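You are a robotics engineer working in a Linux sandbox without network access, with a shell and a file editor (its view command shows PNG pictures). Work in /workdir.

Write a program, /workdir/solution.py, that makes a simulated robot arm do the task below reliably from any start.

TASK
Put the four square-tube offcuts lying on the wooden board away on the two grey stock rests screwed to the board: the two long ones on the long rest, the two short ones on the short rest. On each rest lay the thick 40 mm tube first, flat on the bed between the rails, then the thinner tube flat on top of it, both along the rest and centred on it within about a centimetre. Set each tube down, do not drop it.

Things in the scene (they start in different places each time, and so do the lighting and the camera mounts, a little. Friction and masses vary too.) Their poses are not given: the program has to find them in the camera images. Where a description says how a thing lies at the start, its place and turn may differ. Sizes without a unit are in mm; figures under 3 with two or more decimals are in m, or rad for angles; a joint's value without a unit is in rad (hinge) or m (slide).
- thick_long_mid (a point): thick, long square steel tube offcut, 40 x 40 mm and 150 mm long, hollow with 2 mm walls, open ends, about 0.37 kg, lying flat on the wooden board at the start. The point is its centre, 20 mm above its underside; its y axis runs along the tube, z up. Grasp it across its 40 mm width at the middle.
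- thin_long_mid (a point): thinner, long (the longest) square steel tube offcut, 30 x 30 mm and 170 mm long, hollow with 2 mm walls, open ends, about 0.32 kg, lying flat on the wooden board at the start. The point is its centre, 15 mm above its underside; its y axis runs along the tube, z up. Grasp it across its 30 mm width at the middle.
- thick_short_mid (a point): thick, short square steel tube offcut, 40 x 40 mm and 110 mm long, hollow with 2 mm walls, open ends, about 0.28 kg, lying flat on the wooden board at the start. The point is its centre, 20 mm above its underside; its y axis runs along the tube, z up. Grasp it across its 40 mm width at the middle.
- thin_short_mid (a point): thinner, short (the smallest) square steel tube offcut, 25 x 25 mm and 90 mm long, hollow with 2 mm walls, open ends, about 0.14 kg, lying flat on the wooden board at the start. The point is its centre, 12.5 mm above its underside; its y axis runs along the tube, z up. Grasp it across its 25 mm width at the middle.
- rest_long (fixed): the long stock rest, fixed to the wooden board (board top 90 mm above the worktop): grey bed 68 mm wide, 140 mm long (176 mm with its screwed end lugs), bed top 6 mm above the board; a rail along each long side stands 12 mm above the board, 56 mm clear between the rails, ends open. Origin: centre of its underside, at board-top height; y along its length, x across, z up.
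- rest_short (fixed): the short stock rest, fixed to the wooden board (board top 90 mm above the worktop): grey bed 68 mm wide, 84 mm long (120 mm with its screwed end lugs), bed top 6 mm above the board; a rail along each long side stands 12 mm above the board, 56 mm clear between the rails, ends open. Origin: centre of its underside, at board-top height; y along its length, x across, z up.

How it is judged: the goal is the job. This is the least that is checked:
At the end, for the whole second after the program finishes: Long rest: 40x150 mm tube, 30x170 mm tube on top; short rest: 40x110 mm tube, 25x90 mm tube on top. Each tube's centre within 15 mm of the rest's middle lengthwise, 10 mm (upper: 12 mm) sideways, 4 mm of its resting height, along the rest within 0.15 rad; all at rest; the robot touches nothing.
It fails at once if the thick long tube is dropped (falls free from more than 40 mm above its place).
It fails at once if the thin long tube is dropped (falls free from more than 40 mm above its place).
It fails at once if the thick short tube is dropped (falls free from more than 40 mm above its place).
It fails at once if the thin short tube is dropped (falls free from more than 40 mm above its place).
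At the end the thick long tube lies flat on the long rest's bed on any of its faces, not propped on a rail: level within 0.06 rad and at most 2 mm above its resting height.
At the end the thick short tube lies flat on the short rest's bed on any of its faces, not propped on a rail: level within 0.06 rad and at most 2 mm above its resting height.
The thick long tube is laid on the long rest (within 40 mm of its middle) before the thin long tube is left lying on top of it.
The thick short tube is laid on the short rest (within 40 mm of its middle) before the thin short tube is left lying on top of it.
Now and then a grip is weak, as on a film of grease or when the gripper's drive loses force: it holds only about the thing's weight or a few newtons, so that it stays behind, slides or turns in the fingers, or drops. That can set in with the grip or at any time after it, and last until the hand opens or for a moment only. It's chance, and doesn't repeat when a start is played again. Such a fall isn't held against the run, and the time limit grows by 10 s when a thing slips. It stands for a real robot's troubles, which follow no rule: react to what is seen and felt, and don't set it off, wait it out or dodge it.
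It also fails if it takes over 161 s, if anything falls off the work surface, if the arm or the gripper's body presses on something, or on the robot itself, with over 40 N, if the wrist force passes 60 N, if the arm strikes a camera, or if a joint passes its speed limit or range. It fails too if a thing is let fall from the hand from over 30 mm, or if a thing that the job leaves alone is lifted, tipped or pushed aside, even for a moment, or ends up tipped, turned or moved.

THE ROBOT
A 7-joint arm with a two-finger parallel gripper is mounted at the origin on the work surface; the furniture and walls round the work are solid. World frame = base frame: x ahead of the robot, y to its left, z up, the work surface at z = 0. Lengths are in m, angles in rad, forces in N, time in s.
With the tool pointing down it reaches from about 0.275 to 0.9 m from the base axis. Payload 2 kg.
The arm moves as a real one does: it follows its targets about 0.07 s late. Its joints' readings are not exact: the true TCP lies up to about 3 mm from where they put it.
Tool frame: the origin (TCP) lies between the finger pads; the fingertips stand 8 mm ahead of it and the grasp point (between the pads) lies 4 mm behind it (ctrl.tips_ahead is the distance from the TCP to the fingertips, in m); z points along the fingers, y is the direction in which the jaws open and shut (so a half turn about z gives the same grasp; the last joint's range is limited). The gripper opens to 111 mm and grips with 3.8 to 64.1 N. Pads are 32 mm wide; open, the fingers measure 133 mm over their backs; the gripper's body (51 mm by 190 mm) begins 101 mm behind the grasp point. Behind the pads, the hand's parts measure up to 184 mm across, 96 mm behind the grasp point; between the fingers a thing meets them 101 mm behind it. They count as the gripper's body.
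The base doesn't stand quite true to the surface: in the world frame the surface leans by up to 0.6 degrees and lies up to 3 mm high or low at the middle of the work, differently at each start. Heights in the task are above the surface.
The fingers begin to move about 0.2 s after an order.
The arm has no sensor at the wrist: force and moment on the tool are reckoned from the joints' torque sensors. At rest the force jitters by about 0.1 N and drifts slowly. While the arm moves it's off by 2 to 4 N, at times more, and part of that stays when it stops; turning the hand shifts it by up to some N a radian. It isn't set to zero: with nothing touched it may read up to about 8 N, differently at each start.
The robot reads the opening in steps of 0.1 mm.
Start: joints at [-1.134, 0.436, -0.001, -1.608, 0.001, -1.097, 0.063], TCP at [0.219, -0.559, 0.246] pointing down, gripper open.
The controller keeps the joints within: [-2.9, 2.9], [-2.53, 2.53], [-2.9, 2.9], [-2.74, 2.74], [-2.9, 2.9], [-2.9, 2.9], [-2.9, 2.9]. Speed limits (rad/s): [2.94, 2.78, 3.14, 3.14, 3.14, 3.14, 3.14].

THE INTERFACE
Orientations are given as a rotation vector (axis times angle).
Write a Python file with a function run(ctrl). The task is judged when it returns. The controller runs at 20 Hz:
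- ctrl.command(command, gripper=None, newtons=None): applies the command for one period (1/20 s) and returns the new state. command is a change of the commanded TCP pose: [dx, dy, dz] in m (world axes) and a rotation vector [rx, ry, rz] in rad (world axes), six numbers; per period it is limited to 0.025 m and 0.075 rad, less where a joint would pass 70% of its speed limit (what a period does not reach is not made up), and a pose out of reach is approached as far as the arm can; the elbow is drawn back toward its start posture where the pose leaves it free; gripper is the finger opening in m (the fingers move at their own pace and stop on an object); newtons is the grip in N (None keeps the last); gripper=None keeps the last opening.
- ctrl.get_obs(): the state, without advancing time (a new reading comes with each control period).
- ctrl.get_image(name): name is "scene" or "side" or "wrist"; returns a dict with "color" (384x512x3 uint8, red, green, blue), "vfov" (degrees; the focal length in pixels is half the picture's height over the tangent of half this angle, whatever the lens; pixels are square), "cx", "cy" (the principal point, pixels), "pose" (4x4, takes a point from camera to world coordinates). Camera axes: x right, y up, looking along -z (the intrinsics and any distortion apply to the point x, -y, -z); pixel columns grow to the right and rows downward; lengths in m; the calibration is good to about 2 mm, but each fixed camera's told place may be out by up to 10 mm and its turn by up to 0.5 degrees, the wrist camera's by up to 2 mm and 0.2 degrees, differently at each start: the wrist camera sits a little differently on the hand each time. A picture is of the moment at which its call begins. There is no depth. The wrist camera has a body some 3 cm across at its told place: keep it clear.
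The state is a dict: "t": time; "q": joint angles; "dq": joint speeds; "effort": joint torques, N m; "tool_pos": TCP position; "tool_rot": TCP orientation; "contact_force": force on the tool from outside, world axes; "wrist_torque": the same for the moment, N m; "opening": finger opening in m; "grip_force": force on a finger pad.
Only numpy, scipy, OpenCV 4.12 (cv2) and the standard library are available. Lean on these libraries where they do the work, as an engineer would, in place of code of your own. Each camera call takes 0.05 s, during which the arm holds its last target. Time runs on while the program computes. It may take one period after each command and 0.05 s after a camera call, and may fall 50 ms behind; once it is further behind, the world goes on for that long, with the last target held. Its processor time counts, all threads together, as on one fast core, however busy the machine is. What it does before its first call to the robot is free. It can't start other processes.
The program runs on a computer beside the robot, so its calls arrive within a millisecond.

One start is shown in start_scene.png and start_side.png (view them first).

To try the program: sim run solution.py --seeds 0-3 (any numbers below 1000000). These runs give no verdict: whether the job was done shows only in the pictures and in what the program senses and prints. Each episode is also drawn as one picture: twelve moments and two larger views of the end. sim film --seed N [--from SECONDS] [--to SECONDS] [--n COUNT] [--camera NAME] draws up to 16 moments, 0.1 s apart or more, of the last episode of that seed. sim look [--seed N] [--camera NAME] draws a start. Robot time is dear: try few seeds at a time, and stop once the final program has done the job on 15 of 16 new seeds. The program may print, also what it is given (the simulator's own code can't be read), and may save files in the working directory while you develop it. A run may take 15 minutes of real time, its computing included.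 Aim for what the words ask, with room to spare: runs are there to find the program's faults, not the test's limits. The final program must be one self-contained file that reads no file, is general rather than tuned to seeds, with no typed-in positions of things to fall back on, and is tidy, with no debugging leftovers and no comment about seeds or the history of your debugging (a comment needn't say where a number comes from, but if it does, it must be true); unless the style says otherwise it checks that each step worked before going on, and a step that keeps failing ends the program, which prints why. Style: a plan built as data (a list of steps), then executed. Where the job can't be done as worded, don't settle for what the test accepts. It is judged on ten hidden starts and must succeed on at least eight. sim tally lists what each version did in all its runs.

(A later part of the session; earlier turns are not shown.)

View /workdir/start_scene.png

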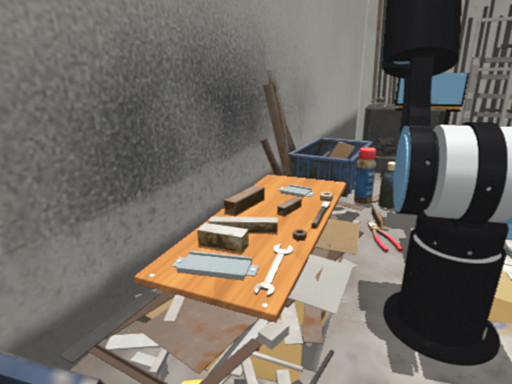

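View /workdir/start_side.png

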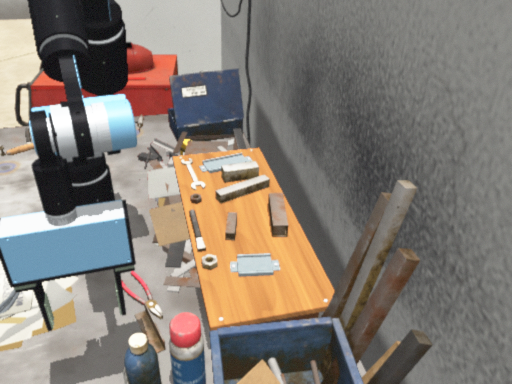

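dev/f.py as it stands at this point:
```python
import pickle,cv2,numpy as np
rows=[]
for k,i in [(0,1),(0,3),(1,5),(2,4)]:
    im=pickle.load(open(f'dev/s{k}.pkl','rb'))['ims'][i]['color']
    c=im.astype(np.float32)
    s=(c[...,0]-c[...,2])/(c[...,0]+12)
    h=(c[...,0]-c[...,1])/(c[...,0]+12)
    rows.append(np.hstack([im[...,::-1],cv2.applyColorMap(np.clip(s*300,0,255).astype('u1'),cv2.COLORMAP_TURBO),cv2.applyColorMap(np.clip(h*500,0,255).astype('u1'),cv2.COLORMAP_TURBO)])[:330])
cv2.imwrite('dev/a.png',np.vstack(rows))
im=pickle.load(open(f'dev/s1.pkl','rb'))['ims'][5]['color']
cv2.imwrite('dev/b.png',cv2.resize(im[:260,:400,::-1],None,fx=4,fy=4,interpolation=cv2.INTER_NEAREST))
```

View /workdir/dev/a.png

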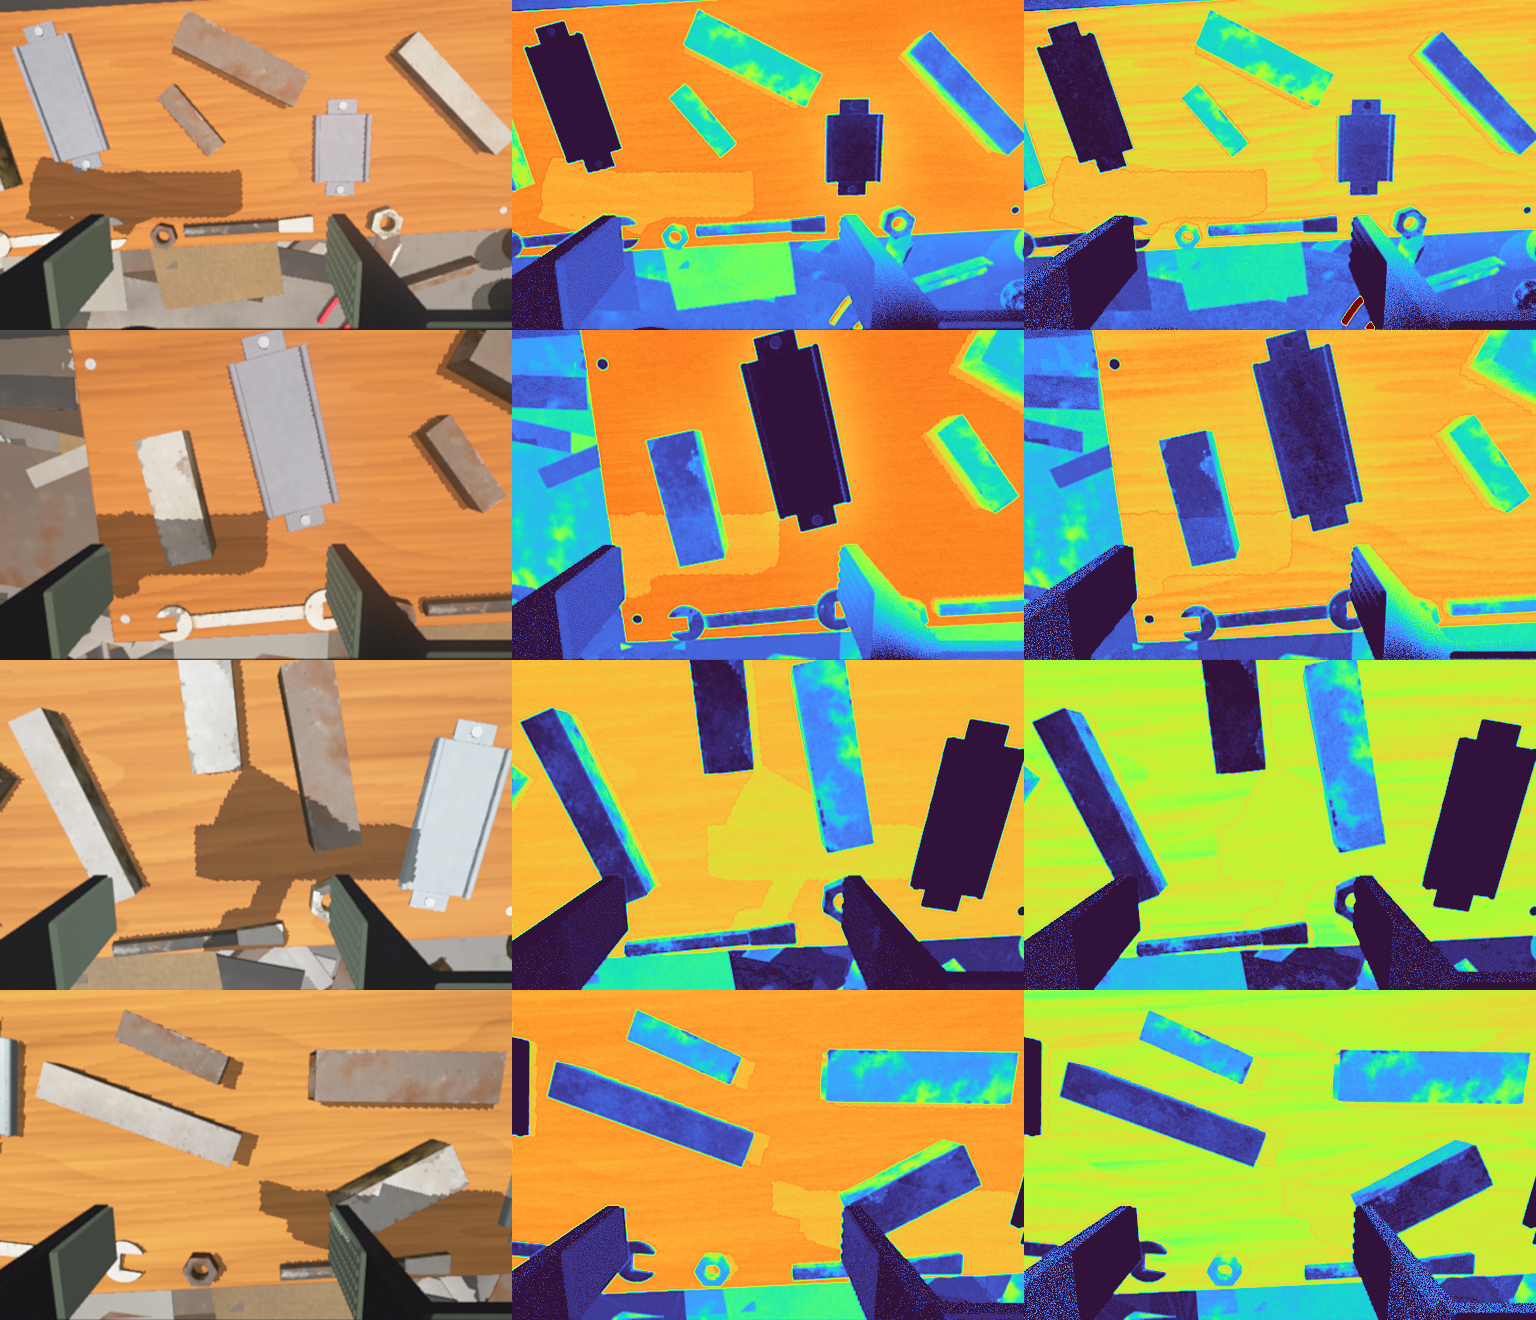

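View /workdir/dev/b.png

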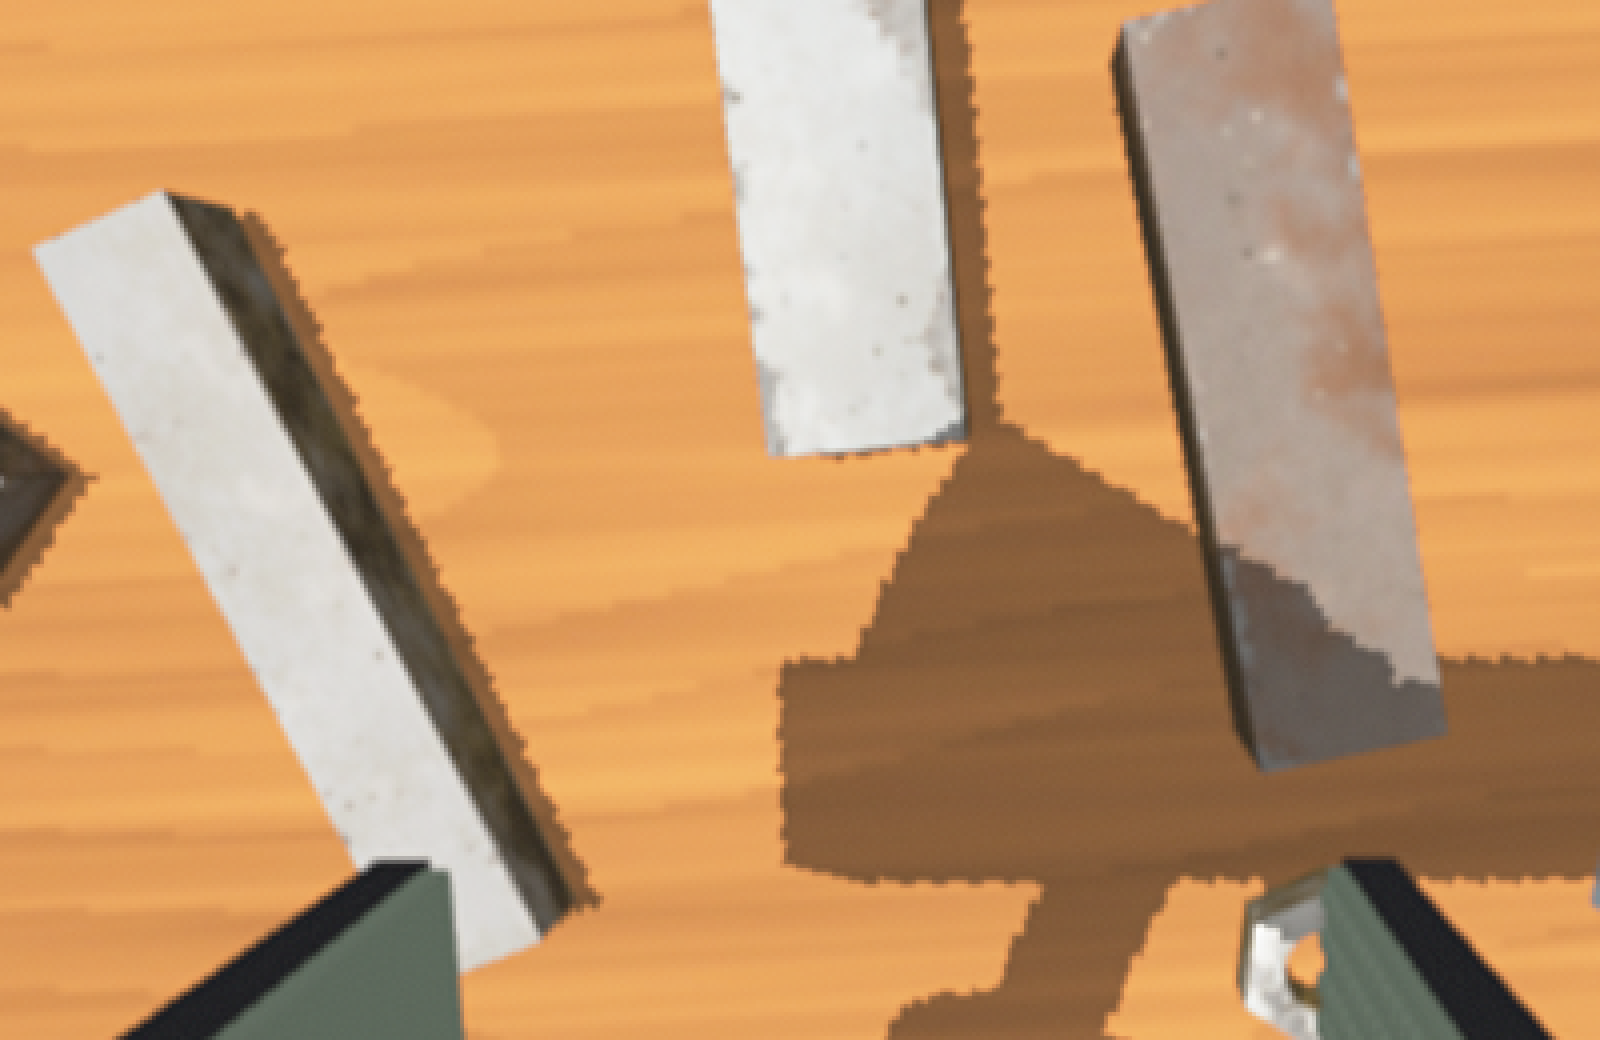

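```bash
cd /workdir; cat > dev/g2.py <<'E'
import numpy as np,pickle,cv2
np.set_printoptions(precision=3,suppress=True)
d=pickle.load(open('dev/s1.pkl','rb'))
def ortho(im,z):
    f=192/np.tan(np.radians(im['vfov'])/2)
    X,Y=np.meshgrid(np.arange(0,1.0,.002),np.arange(.6,-.8,-.002))
    P=(np.dstack([X,Y,X*0+z])-im['pose'][:3,3])@im['pose'][:3,:3]
    u=im['cx']+f*P[...,0]/-P[...,2];v=im['cy']-f*P[...,1]/-P[...,2]
    o=cv2.remap(im['color'][...,::-1],u.astype('f4'),v.astype('f4'),cv2.INTER_LINEAR)
    o[::50]=255;o[:,::50]=255
    return o
cv2.imwrite('dev/a.png',np.hstack([ortho(d['side'],0),ortho(d['scene'],0),ortho(d['side'],.09),ortho(d['ims'][1],.09)]))
def ray(im,u,v):
    f=192/np.tan(np.radians(im['vfov'])/2)
    r=im['pose'][:3,:3]@np.array([(u-im['cx'])/f,-(v-im['cy'])/f,-1]);return im['pose'][:3,3],r/np.linalg.norm(r)
def tri(*rs):
    A=sum(np.eye(3)-np.outer(r,r) for o,r in rs);b=sum((np.eye(3)-np.outer(r,r))@o for o,r in rs);return np.linalg.solve(A,b)
print('crate corner',tri(ray(d['ims'][0],440,10),ray(d['side'],345,303)), tri(ray(d['ims'][0],408,243),ray(d['side'],222,321)))
print('can',tri(ray(d['ims'][0],430,292),ray(d['side'],195,311)))
print('stock',tri(ray(d['scene'],259,70),ray(d['side'],411,160)),tri(ray(d['scene'],257,84),ray(d['side'],423,232)))
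E
python3 dev/g2.py
```

View /workdir/dev/a.png

```text
crate corner [ 0.669 -0.46   0.149] [ 0.427 -0.513  0.153]
can [ 0.387 -0.533  0.199]
stock [ 0.742 -0.45   0.459] [ 0.775 -0.506  0.384]
```

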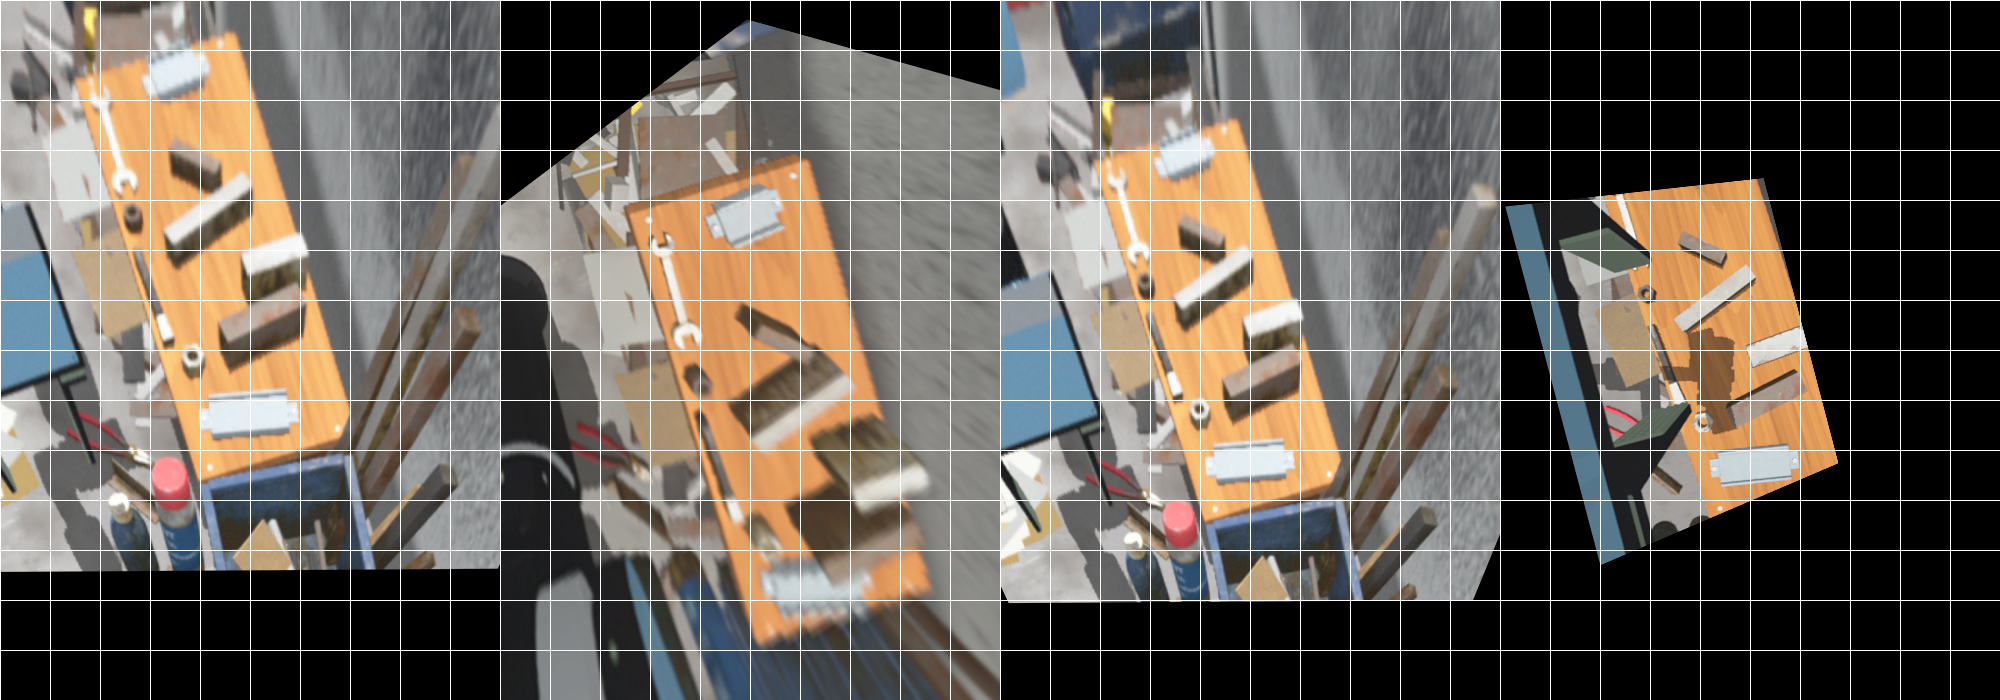

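```bash
cd /workdir; cat > dev/p1.py <<'E'
"""Stow four square-tube offcuts on two stock rests.

The fixed cameras find the board.  The wrist camera finds the tubes and the rests by
fitting their known outlines to the edges in several pictures.  From what was seen a
plan is built as a list of steps and executed.  Every step checks its own result; after
a setback the board is surveyed again and the plan is rebuilt from how things then lie.

A pose is (x, y, z, yaw, pitch, roll) of the middle of a thing's top face (for a rest,
of its bed), with the thing's own x axis along its length.  Units: m, rad, N, s.
"""
from collections import Counter, deque, namedtuple

import cv2
import numpy as np
from scipy.optimize import differential_evolution, least_squares
from scipy.spatial.transform import Rotation

cv2.setNumThreads(1)

# ---------------------------------------------------------------- the job

BOARD_TOP = 0.090
RAIL_RISE = 0.006       # rail top above the bed
RAIL_GAP = 0.056
LUG_LENGTH, LUG_WIDTH, LUG_DROP = 0.018, 0.030, 0.002

# `edges` holds the outline seen from above, counter-clockwise: (edge, end, xyz).
Shape = namedtuple("Shape", "length width height edges")


def tube_shape(length, width):
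    x, y = length / 2, width / 2
    corners = np.array([[x, -y, 0], [x, y, 0], [-x, y, 0], [-x, -y, 0]])
    return Shape(length, width, width, np.stack([corners, np.roll(corners, -1, 0)], 1))


def rest_shape(bed_length, width=0.068, bed_height=0.006):
    x, y, tip, lug = bed_length / 2, width / 2, bed_length / 2 + LUG_LENGTH, LUG_WIDTH / 2
    half = np.array([[[x, -y, 0], [x, -lug, 0]],
                     [[tip, -lug, -LUG_DROP], [tip, lug, -LUG_DROP]],
                     [[x, lug, 0], [x, y, 0]],
                     [[x, y, RAIL_RISE], [-x, y, RAIL_RISE]]])
    return Shape(2 * tip, width, bed_height, np.concatenate([half, half * [-1, -1, 1]]))


SHAPES = {
    "rest_long": rest_shape(0.140),
    "rest_short": rest_shape(0.084),
    "thick_long": tube_shape(0.150, 0.040),
    "thin_long": tube_shape(0.170, 0.030),
    "thick_short": tube_shape(0.110, 0.040),
    "thin_short": tube_shape(0.090, 0.025),
}
RESTS = ("rest_long", "rest_short")
# Each tube and what it goes on, in the order of work.
SUPPORT = {"thick_long": "rest_long", "thick_short": "rest_short",
           "thin_long": "thick_long", "thin_short": "thick_short"}
TUBES = tuple(SUPPORT)

# ---------------------------------------------------------------- geometry

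FINGER_WIDTH, FINGER_THICKNESS, FULL_OPENING = 0.032, 0.011, 0.111


def axes(pose):
    """Rotation matrix of a pose, or of each of an array of poses."""
    return Rotation.from_euler("ZYX", np.asarray(pose)[..., 3:]).as_matrix()


def to_world(pose, points):
    return np.asarray(points) @ axes(pose).T + pose[:3]


def to_local(pose, points):
    return (np.asarray(points) - pose[:3]) @ axes(pose)


def nearest_half_turn(angle, reference=0.0):
    """`angle` plus the number of half turns that brings it closest to `reference`."""
    return reference + (angle - reference + np.pi / 2) % np.pi - np.pi / 2


def box(xs, ys, zs):
    return np.array([[x, y, z] for x in xs for y in ys for z in zs], float)


def corners(name, pose):
    s = SHAPES[name]
    top = RAIL_RISE if name in RESTS else 0.0
    return to_world(pose, box((-s.length / 2, s.length / 2), (-s.width / 2, s.width / 2),
                              (-s.height, top)))


def hull(points):
    return cv2.convexHull(np.ascontiguousarray(points[:, :2], np.float32))


def overlap(points_a, points_b):
    """Whether the convex hulls of two point sets overlap, seen from above."""
    return cv2.intersectConvexConvex(hull(points_a * 1e3), hull(points_b * 1e3))[0] > 1.0


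# ---------------------------------------------------------------- pictures

class Camera:
    """A picture with its pinhole calibration."""

    def __init__(self, image):
        self.rgb = image["color"].astype(np.float32)
        self.rows, self.cols = self.rgb.shape[:2]
        self.focal = self.rows / 2 / np.tan(np.radians(image["vfov"]) / 2)
        self.centre = np.array([image["cx"], image["cy"]])
        pose = np.asarray(image["pose"])
        self.position, self.axes = pose[:3, 3], pose[:3, :3] * [1, -1, -1]
        # The wood is much more orange than any metal, in light and shadow alike.
        smooth = cv2.GaussianBlur(self.rgb, (0, 0), 0.6)
        red, green, blue = cv2.split(smooth)
        self.orange = (red - blue) / (red + 12)
        self.brightness = np.sqrt(smooth.mean(2) / 255)
        woodlike = (self.orange > 0.45) & (green > 0.35 * red) & (green < 0.9 * red)
        level = np.median(self.orange[woodlike]) if woodlike.any() else 1.0
        self.wood = (self.orange > 0.82 * level) & (green > 0.35 * red)

    def project(self, points):
        p = (points - self.position) @ self.axes
        return self.centre + self.focal * p[..., :2] / np.maximum(p[..., 2:], 0.01)


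class WristView(Camera):
    """A wrist picture, with its edges indexed by direction and the hand masked out."""

    DIRECTIONS = 12
    HIDDEN = 255
    STEPS_PER_PIXEL = 8

    def __init__(self, image, state, tips_ahead):
        super().__init__(image)
        self.clear = np.ones((self.rows, self.cols), np.uint8)
        self.clear[:2] = self.clear[:, :2] = self.clear[:, -2:] = 0
        tool = Rotation.from_rotvec(state["tool_rot"])
        reach, gap = FINGER_WIDTH / 2 + 0.002, state["opening"] / 2
        parts = [box((-reach, reach), (side * (gap - 0.002), side * (gap + FINGER_THICKNESS + 0.004)),
                     (-0.105, tips_ahead + 0.002)) for side in (-1, 1)]
        parts.append(box((-0.030, 0.027), (-0.095, 0.095), (-0.135, -0.100)))
        for part in parts:
            self.hide(tool.apply(part) + state["tool_pos"])

        # Brightness steps with wood on both sides are only shadows and grain.
        near_metal = cv2.dilate((~self.wood).astype(np.uint8), np.ones((3, 3), np.uint8))
        self.gradient = [np.dstack([cv2.Sobel(channel, cv2.CV_32F, *order, scale=1 / 8) * near_metal
                                    for channel in (self.orange, 1.5 * self.brightness)])
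                         for order in ((1, 0), (0, 1))]
        gx, gy = self.gradient
        edge = cv2.Canny(*(np.dstack([g, 0 * g[..., 0]]).__mul__(4000).astype(np.int16) for g in (gx, gy)),
                         60, 110, L2gradient=True) > 0
        tangent = 0.5 * np.arctan2(2 * (gx * gy).sum(2), (gx * gx - gy * gy).sum(2)) + np.pi / 2
        rows, cols = np.nonzero(edge)
        self.distance = np.empty((self.DIRECTIONS, self.rows, self.cols), np.uint8)
        for k in range(self.DIRECTIONS):
            along = np.abs(nearest_half_turn(tangent[rows, cols] - k * np.pi / self.DIRECTIONS)) < 0.3
            blank = np.ones((self.rows, self.cols), np.uint8)
            blank[rows[along], cols[along]] = 0
            distance = cv2.distanceTransform(blank, cv2.DIST_L2, 3) * self.STEPS_PER_PIXEL
            self.distance[k] = np.minimum(distance, self.HIDDEN - 1)

    def hide(self, points):
        """Mask out the convex body with these corners."""
        cv2.fillConvexPoly(self.clear, hull(self.project(points)).round().astype(np.int32), 0)

    def index(self, pixels):
        """Flat pixel indices; what is outside the picture lands on its masked border."""
        col = np.clip(pixels[..., 0] + 0.5, 0, self.cols - 1).astype(np.int32)
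        row = np.clip(pixels[..., 1] + 0.5, 0, self.rows - 1).astype(np.int32)
        return row * self.cols + col


def find_board(cameras, cell=0.004):
    """Centre, half-length vector and width of the wood that all the cameras agree on."""
    span = np.arange(-1.0, 1.0, cell)
    x, y = np.meshgrid(span, span)
    plane = np.dstack([x, y, np.full_like(x, BOARD_TOP)])
    wood = np.ones(x.shape, np.uint8)
    for camera in cameras:
        wood &= cv2.remap(camera.wood.astype(np.uint8), camera.project(plane).astype(np.float32),
                          None, cv2.INTER_NEAREST)
    wood = cv2.morphologyEx(wood, cv2.MORPH_OPEN, np.ones((3, 3), np.uint8))
    wood = cv2.morphologyEx(wood, cv2.MORPH_CLOSE, np.ones((21, 21), np.uint8))
    outlines = cv2.findContours(wood, cv2.RETR_EXTERNAL, cv2.CHAIN_APPROX_SIMPLE)[0]
    if not outlines:
        return None
    centre, size, degrees = cv2.minAreaRect(max(outlines, key=cv2.contourArea))
    x, y = span[0] + cell * np.array(centre)
    across = np.radians(degrees) + (np.pi / 2 if size[0] > size[1] else 0.0)
    yaw = nearest_half_turn(across, np.arctan2(y, x))
    return Board(np.array([x, y, BOARD_TOP, yaw, 0, 0]), cell * min(size), cell * max(size))


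# The board's pose has its x axis across the board, away from the robot.
Board = namedtuple("Board", "pose width length")

# ---------------------------------------------------------------- fitting outlines


def match(shape, poses, views, tolerance):
    """How well each pose explains the pictures, from 0 to 1.

    Every edge of the outline should lie within `tolerance` pixels of a picture edge
    of the same direction, and no wood should show inside it.
    """
    poses = np.atleast_2d(poses)
    inner = box(np.linspace(-0.4, 0.4, 5) * shape.length, np.array([-0.2, 0.2]) * shape.width, [0])
    local = np.concatenate([shape.edges.reshape(-1, 3), inner])
    points = local @ axes(poses).transpose(0, 2, 1) + poses[:, None, :3]
    along = np.linspace(0.1, 0.9, 6)[:, None]
    count = len(shape.edges)
    pixels_off = np.arange(256) / WristView.STEPS_PER_PIXEL
    credit = np.exp(-0.5 * (pixels_off / tolerance) ** 2)
    # An edge that no picture shows counts as a middling match.
    support, seen = np.full((len(poses), count), 0.5), np.ones((len(poses), count))
    metal, inside = np.full(len(poses), 0.5), np.ones(len(poses))
    for view in views:
        pixels = view.project(points)
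        start, end = pixels[:, 0:2 * count:2], pixels[:, 1:2 * count:2]
        run = end - start
        direction = np.rint(np.arctan2(run[..., 1], run[..., 0]) * view.DIRECTIONS / np.pi).astype(int)
        at = view.index(start[:, :, None] + along * run[:, :, None])
        visible = view.clear.ravel()[at]
        layer = (direction % view.DIRECTIONS)[..., None] * view.clear.size
        support += (credit[view.distance.ravel()[layer + at]] * visible).sum(2)
        seen += visible.sum(2)
        at = view.index(pixels[:, 2 * count:])
        visible = view.clear.ravel()[at]
        metal += (~view.wood.ravel()[at] * visible).sum(1)
        inside += visible.sum(1)
    weight = np.sqrt(np.linalg.norm(shape.edges[:, 1] - shape.edges[:, 0], axis=1))
    return np.exp(np.log(0.1 + 0.9 * support / seen) @ weight / weight.sum()) * (metal / inside) ** 2


def edge_points(shape, pose, view, reach):
    """Points on the outline, the picture's edge beside each one, and that edge's normal."""
    eye = to_local(pose, view.position)
    edges = list(shape.edges)
    for start, end in shape.edges:
        outward = np.cross(end - start, [0, 0, 1])
        if outward @ (eye - start) > 0:
            edges.append([[*start[:2], -shape.height], [*end[:2], -shape.height]])
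    local, tangent = [], []
    for start, end in np.array(edges):
        length = np.linalg.norm(end - start)
        fractions = np.linspace(0.003, length - 0.003, max(int(length / 0.005), 5)) / length
        local += [start + f * (end - start) for f in fractions]
        tangent += [np.diff(view.project(to_world(pose, [start, end])), axis=0)[0]] * len(fractions)
    local, tangent = np.array(local), np.array(tangent)
    normal = tangent[:, ::-1] * [1, -1] / np.linalg.norm(tangent, axis=1, keepdims=True)
    pixels = view.project(to_world(pose, local))
    offsets = np.arange(-reach, reach + 0.01, 0.25)
    line = pixels[:, None] + offsets[:, None] * normal[:, None]
    gx, gy = (cv2.remap(g, line.astype(np.float32), None, cv2.INTER_CUBIC) for g in view.gradient)
    strength = np.linalg.norm(gx * normal[:, :1, None] + gy * normal[:, 1:, None], axis=2)
    peak = np.zeros_like(strength)
    middle = strength[:, 1:-1]
    peak[:, 1:-1] = middle * (middle >= strength[:, :-2]) * (middle > strength[:, 2:])
    best = np.argmax(np.sqrt(peak) * np.exp(-(offsets / reach) ** 2), axis=1)
    rows = np.arange(len(local))
    good = (peak[rows, best] > 0.015) & view.clear.ravel()[view.index(line)].all(1)
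    return local[good], line[rows, best][good], normal[good]


def polish(shape, pose, views, spread):
    """Sub-pixel fit of the outline; `spread` is the prior doubt in each pose value."""
    prior, spread = np.array(pose), np.array(spread)
    for reach in (3.5, 2.5, 2.0):
        found = [edge_points(shape, pose, view, reach) for view in views]

        def residuals(step):
            trial = prior + step * spread
            turn = axes(trial).T
            return np.concatenate([step] + [
                ((view.project(local @ turn + trial[:3]) - pixel) * normal).sum(1)
                for view, (local, pixel, normal) in zip(views, found)])

        step = least_squares(residuals, (pose - prior) / spread, loss="soft_l1", f_scale=0.7,
                             max_nfev=8).x
        pose = prior + step * spread
    return pose


def evolve(cost, spans):
    """The offsets within +-`spans` that minimise a vectorised cost."""
    return differential_evolution(lambda offsets: cost(offsets.T), [(-s, s) for s in spans],
                                  x0=np.zeros(len(spans)), popsize=10, maxiter=35, tol=0.003,
                                  recombination=0.9, mutation=(0.4, 0.9), polish=False,
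                                  vectorized=True, updating="deferred", rng=0).x


Sighting = namedtuple("Sighting", "score pose")
FLAT = np.array([0.010, 0.010, 0.010, 0.10, 0.01, 0.01])
TILTED = np.array([0.020, 0.020, 0.020, 0.15, 0.55, 0.45])
GOOD_MATCH = 0.6


def track(shape, pose, views, spans):
    """The best fit near `pose`, searching within +-`spans` of it."""
    pose = pose + evolve(lambda offsets: -match(shape, pose + offsets, views, 2.5), spans)
    pose = polish(shape, pose, views, spans / 2)
    return Sighting(match(shape, pose, views, 1.5)[0], pose)


def occupied(poses, shape, known):
    """For each pose, whether a body there would run through a known thing."""
    poses = np.atleast_2d(poses)
    spine = box(np.linspace(-0.4, 0.4, 5) * shape.length, [0], [-shape.height / 2])
    points = spine @ axes(poses).transpose(0, 2, 1) + poses[:, None, :3]
    clash = np.zeros(len(poses), bool)
    for name, pose in known.items():
        other, local = SHAPES[name], to_local(pose, points)
        clash |= ((np.abs(local[..., 0]) < other.length / 2) & (np.abs(local[..., 1]) < other.width / 2)
                  & (local[..., 2] < 0.006) & (local[..., 2] > -other.height - 0.010)).any(1)
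    return clash


def detect(shape, views, board, known, lifts, spans, tries):
    """Search the whole board for a shape whose underside is one of `lifts` above it."""
    cells = to_world(board.pose, box(np.arange(-board.width / 2, board.width / 2, 0.006),
                                     np.arange(-board.length / 2, board.length / 2, 0.006), [0]))
    turns = np.arange(0, np.pi, 0.1)
    poses = []
    for lift in lifts:
        tops = cells + [0, 0, lift + shape.height]
        for offset in box([-0.2, 0.2], [-0.2, 0.2], [0]) * shape.width:
            for view in views:
                at = view.index(view.project(tops + offset))
                tops = tops[~(view.wood.ravel()[at] & (view.clear.ravel()[at] > 0))]
        for turn in turns:
            poses.append(np.c_[tops, np.tile([turn, 0, 0], (len(tops), 1))])
    poses = np.concatenate(poses)
    poses = poses[~occupied(poses, shape, known)]
    best = Sighting(0.0, None)
    if not len(poses):
        return best
    scores = match(shape, poses, views, 5.0)
    for _ in range(tries):
        seed = poses[np.argmax(scores)]
        scores[(np.linalg.norm(poses[:, :3] - seed[:3], axis=1) < 0.018)
               & (np.abs(nearest_half_turn(poses[:, 3] - seed[3])) < 0.25)] = 0
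        found = track(shape, seed, views, spans)
        if found.score > best.score and not occupied(found.pose, shape, known)[0]:
            best = found
    return best

E
cat > dev/t1.py <<'E'
import sys,pickle,time
exec(open('dev/p1.py').read())
np.set_printoptions(precision=4,suppress=True)
def draw(view,world):
    im=cv2.resize(view.rgb[...,::-1].astype('u1'),None,fx=2,fy=2,interpolation=cv2.INTER_CUBIC)
    im[cv2.resize(view.clear,None,fx=2,fy=2)==0]//=2
    for n,p in world.items():
        for e in SHAPES[n].edges:
            q=((view.project(to_world(p,e))*2+.5)*16).astype(int)
            cv2.line(im,tuple(q[0]),tuple(q[1]),(0,255,0),1,cv2.LINE_AA,4)
    return im
out=[]
for k in range(3):
    d=pickle.load(open(f'dev/s{k}.pkl','rb'))
    t=time.time();board=find_board([Camera(d[n]) for n in ('scene','side')]);print(board,time.time()-t)
    t=time.time();V=[WristView(i,i['obs'],.008) for i in d['ims']];print('view',(time.time()-t)/7)
    W={}
    for n,s in SHAPES.items():
        t=time.time();f=detect(s,V[:3],board,W,[0],FLAT,3);W[n]=f.pose
        t=time.time()-t
        g=track(s,f.pose,V[3:],np.array([.006,.006,.006,.05,.15,.15]))
        print(n,round(f.score,2),f.pose,round(f.pose[2]-s.height,4),round(t,2),'|',round(g.score,2),g.pose-f.pose)
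    out.append(np.hstack([draw(V[1],W),draw(V[4],W)])[:660])
cv2.imwrite('dev/a.png',np.vstack(out))
E
OMP_NUM_THREADS=1 python3 dev/t1.py
```

View /workdir/dev/a.png

```text
Board(pose=array([ 0.4419, -0.0384,  0.09  ,  0.2915,  0.    ,  0.    ]), width=0.2919454040527344, length=0.703810791015625) 0.40365123748779297
view 0.17166672434125627
rest_long 0.83 [ 0.4344  0.155   0.0966  0.5108 -0.0038 -0.003 ] 0.0906 1.03 | 0.82 [ 0.0013 -0.0007 -0.0008 -0.0001  0.0074 -0.0098]
rest_short 0.76 [ 0.4618 -0.187   0.0948  0.2754  0.002   0.0032] 0.0888 0.47 | 0.72 [ 0.0005 -0.0019 -0.0048  0.0044  0.0317 -0.1527]
thick_long 0.79 [ 0.5306 -0.0428  0.1325  1.3677  0.0067 -0.0094] 0.0925 0.49 | 0.74 [ 0.0002 -0.0021 -0.0011  0.0012 -0.0357 -0.0013]
thin_long 0.78 [ 0.5558 -0.2893  0.1239  1.0806 -0.0057 -0.0151] 0.0939 0.58 | 0.82 [-0.0015 -0.0047 -0.0011 -0.0017  0.0067 -0.0059]
thick_short 0.82 [0.3603 0.2321 0.1356 0.4629 0.0054 0.024 ] 0.0956 0.52 | 0.82 [ 0.0008 -0.0006 -0.0016 -0.0042 -0.0104  0.0082]
thin_short 0.81 [ 0.4504 -0.0018  0.1177  0.9517 -0.001   0.003 ] 0.0927 0.64 | 0.83 [ 0.0014  0.     -0.001   0.0022  0.0106  0.0224]
Board(pose=array([ 0.4381, -0.0378,  0.09  ,  0.2915,  0.    ,  0.    ]), width=0.2996080932617188, length=0.7325455322265625) 0.25447607040405273
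view 0.1358157226017543
rest_long 0.76 [ 0.507  -0.3265  0.0946  0.1041 -0.0001  0.0118] 0.0886 0.42 | 0.74 [-0.0001 -0.0012  0.0013 -0.0022  0.0006  0.0183]
rest_short 0.77 [ 0.3717  0.2725  0.1036  0.416  -0.0029  0.0112] 0.0976 0.38 | 0.78 [ 0.0008  0.     -0.0021 -0.      0.0135 -0.0372]
thick_long 0.84 [ 0.5279 -0.1889  0.1324  0.472   0.0038  0.0011] 0.0924 0.55 | 0.83 [ 0.001  -0.001   0.0002  0.0004 -0.0039 -0.0043]
thin_long 0.82 [0.4343 0.0006 0.1248 0.6453 0.0055 0.0048] 0.0948 0.59 | 0.82 [ 0.0006 -0.0013 -0.0007  0.     -0.0117  0.012 ]
thick_short 0.71 [ 0.547  -0.0901  0.1329  0.3515 -0.0022 -0.0072] 0.0929 0.68 | 0.74 [ 0.0027 -0.0009  0.0007 -0.0015 -0.0088  0.0264]
thin_short 0.84 [ 0.409   0.0965  0.1164  2.7008 -0.0032 -0.0063] 0.0914 0.57 | 0.87 [ 0.0014 -0.0014  0.0006 -0.0003 -0.0089 -0.0185]
Board(pose=array([ 0.4309, -0.0145,  0.09  ,  0.2901,  0.    ,  0.    ]), width=0.2823170166015625, length=0.6998717041015625) 0.06375837326049805
view 0.07494606290544782
rest_long 0.77 [ 0.483  -0.2635  0.0914  0.1328 -0.0038 -0.0049] 0.0854 0.43 | 0.78 [-0.0002 -0.0009  0.0011 -0.0006  0.0049  0.0346]
rest_short 0.79 [0.4143 0.2619 0.0964 0.1185 0.0083 0.0073] 0.0904 0.35 | 0.77 [ 0.0006 -0.001   0.0024 -0.0115 -0.0336  0.0069]
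thick_long 0.78 [ 0.5135 -0.0932  0.1278  1.8139 -0.0075  0.0218] 0.0878 0.53 | 0.79 [ 0.0008 -0.0007  0.0006  0.0054 -0.0027 -0.0246]
thin_long 0.87 [ 0.4272  0.1108  0.1225  1.4767 -0.0005  0.0343] 0.0925 0.66 | 0.86 [ 0.0006 -0.0009 -0.0011 -0.0049 -0.0179  0.0045]
thick_short 0.78 [ 0.4192 -0.1216  0.1237  2.3435  0.0021  0.0082] 0.0837 0.58 | 0.76 [-0.0022  0.0014  0.0001  0.     -0.0038  0.0013]
thin_short 0.88 [0.4871 0.0979 0.1149 1.4251 0.0003 0.0021] 0.0899 0.53 | 0.85 [ 0.0006 -0.001   0.0006 -0.0016 -0.0338 -0.0426]
```

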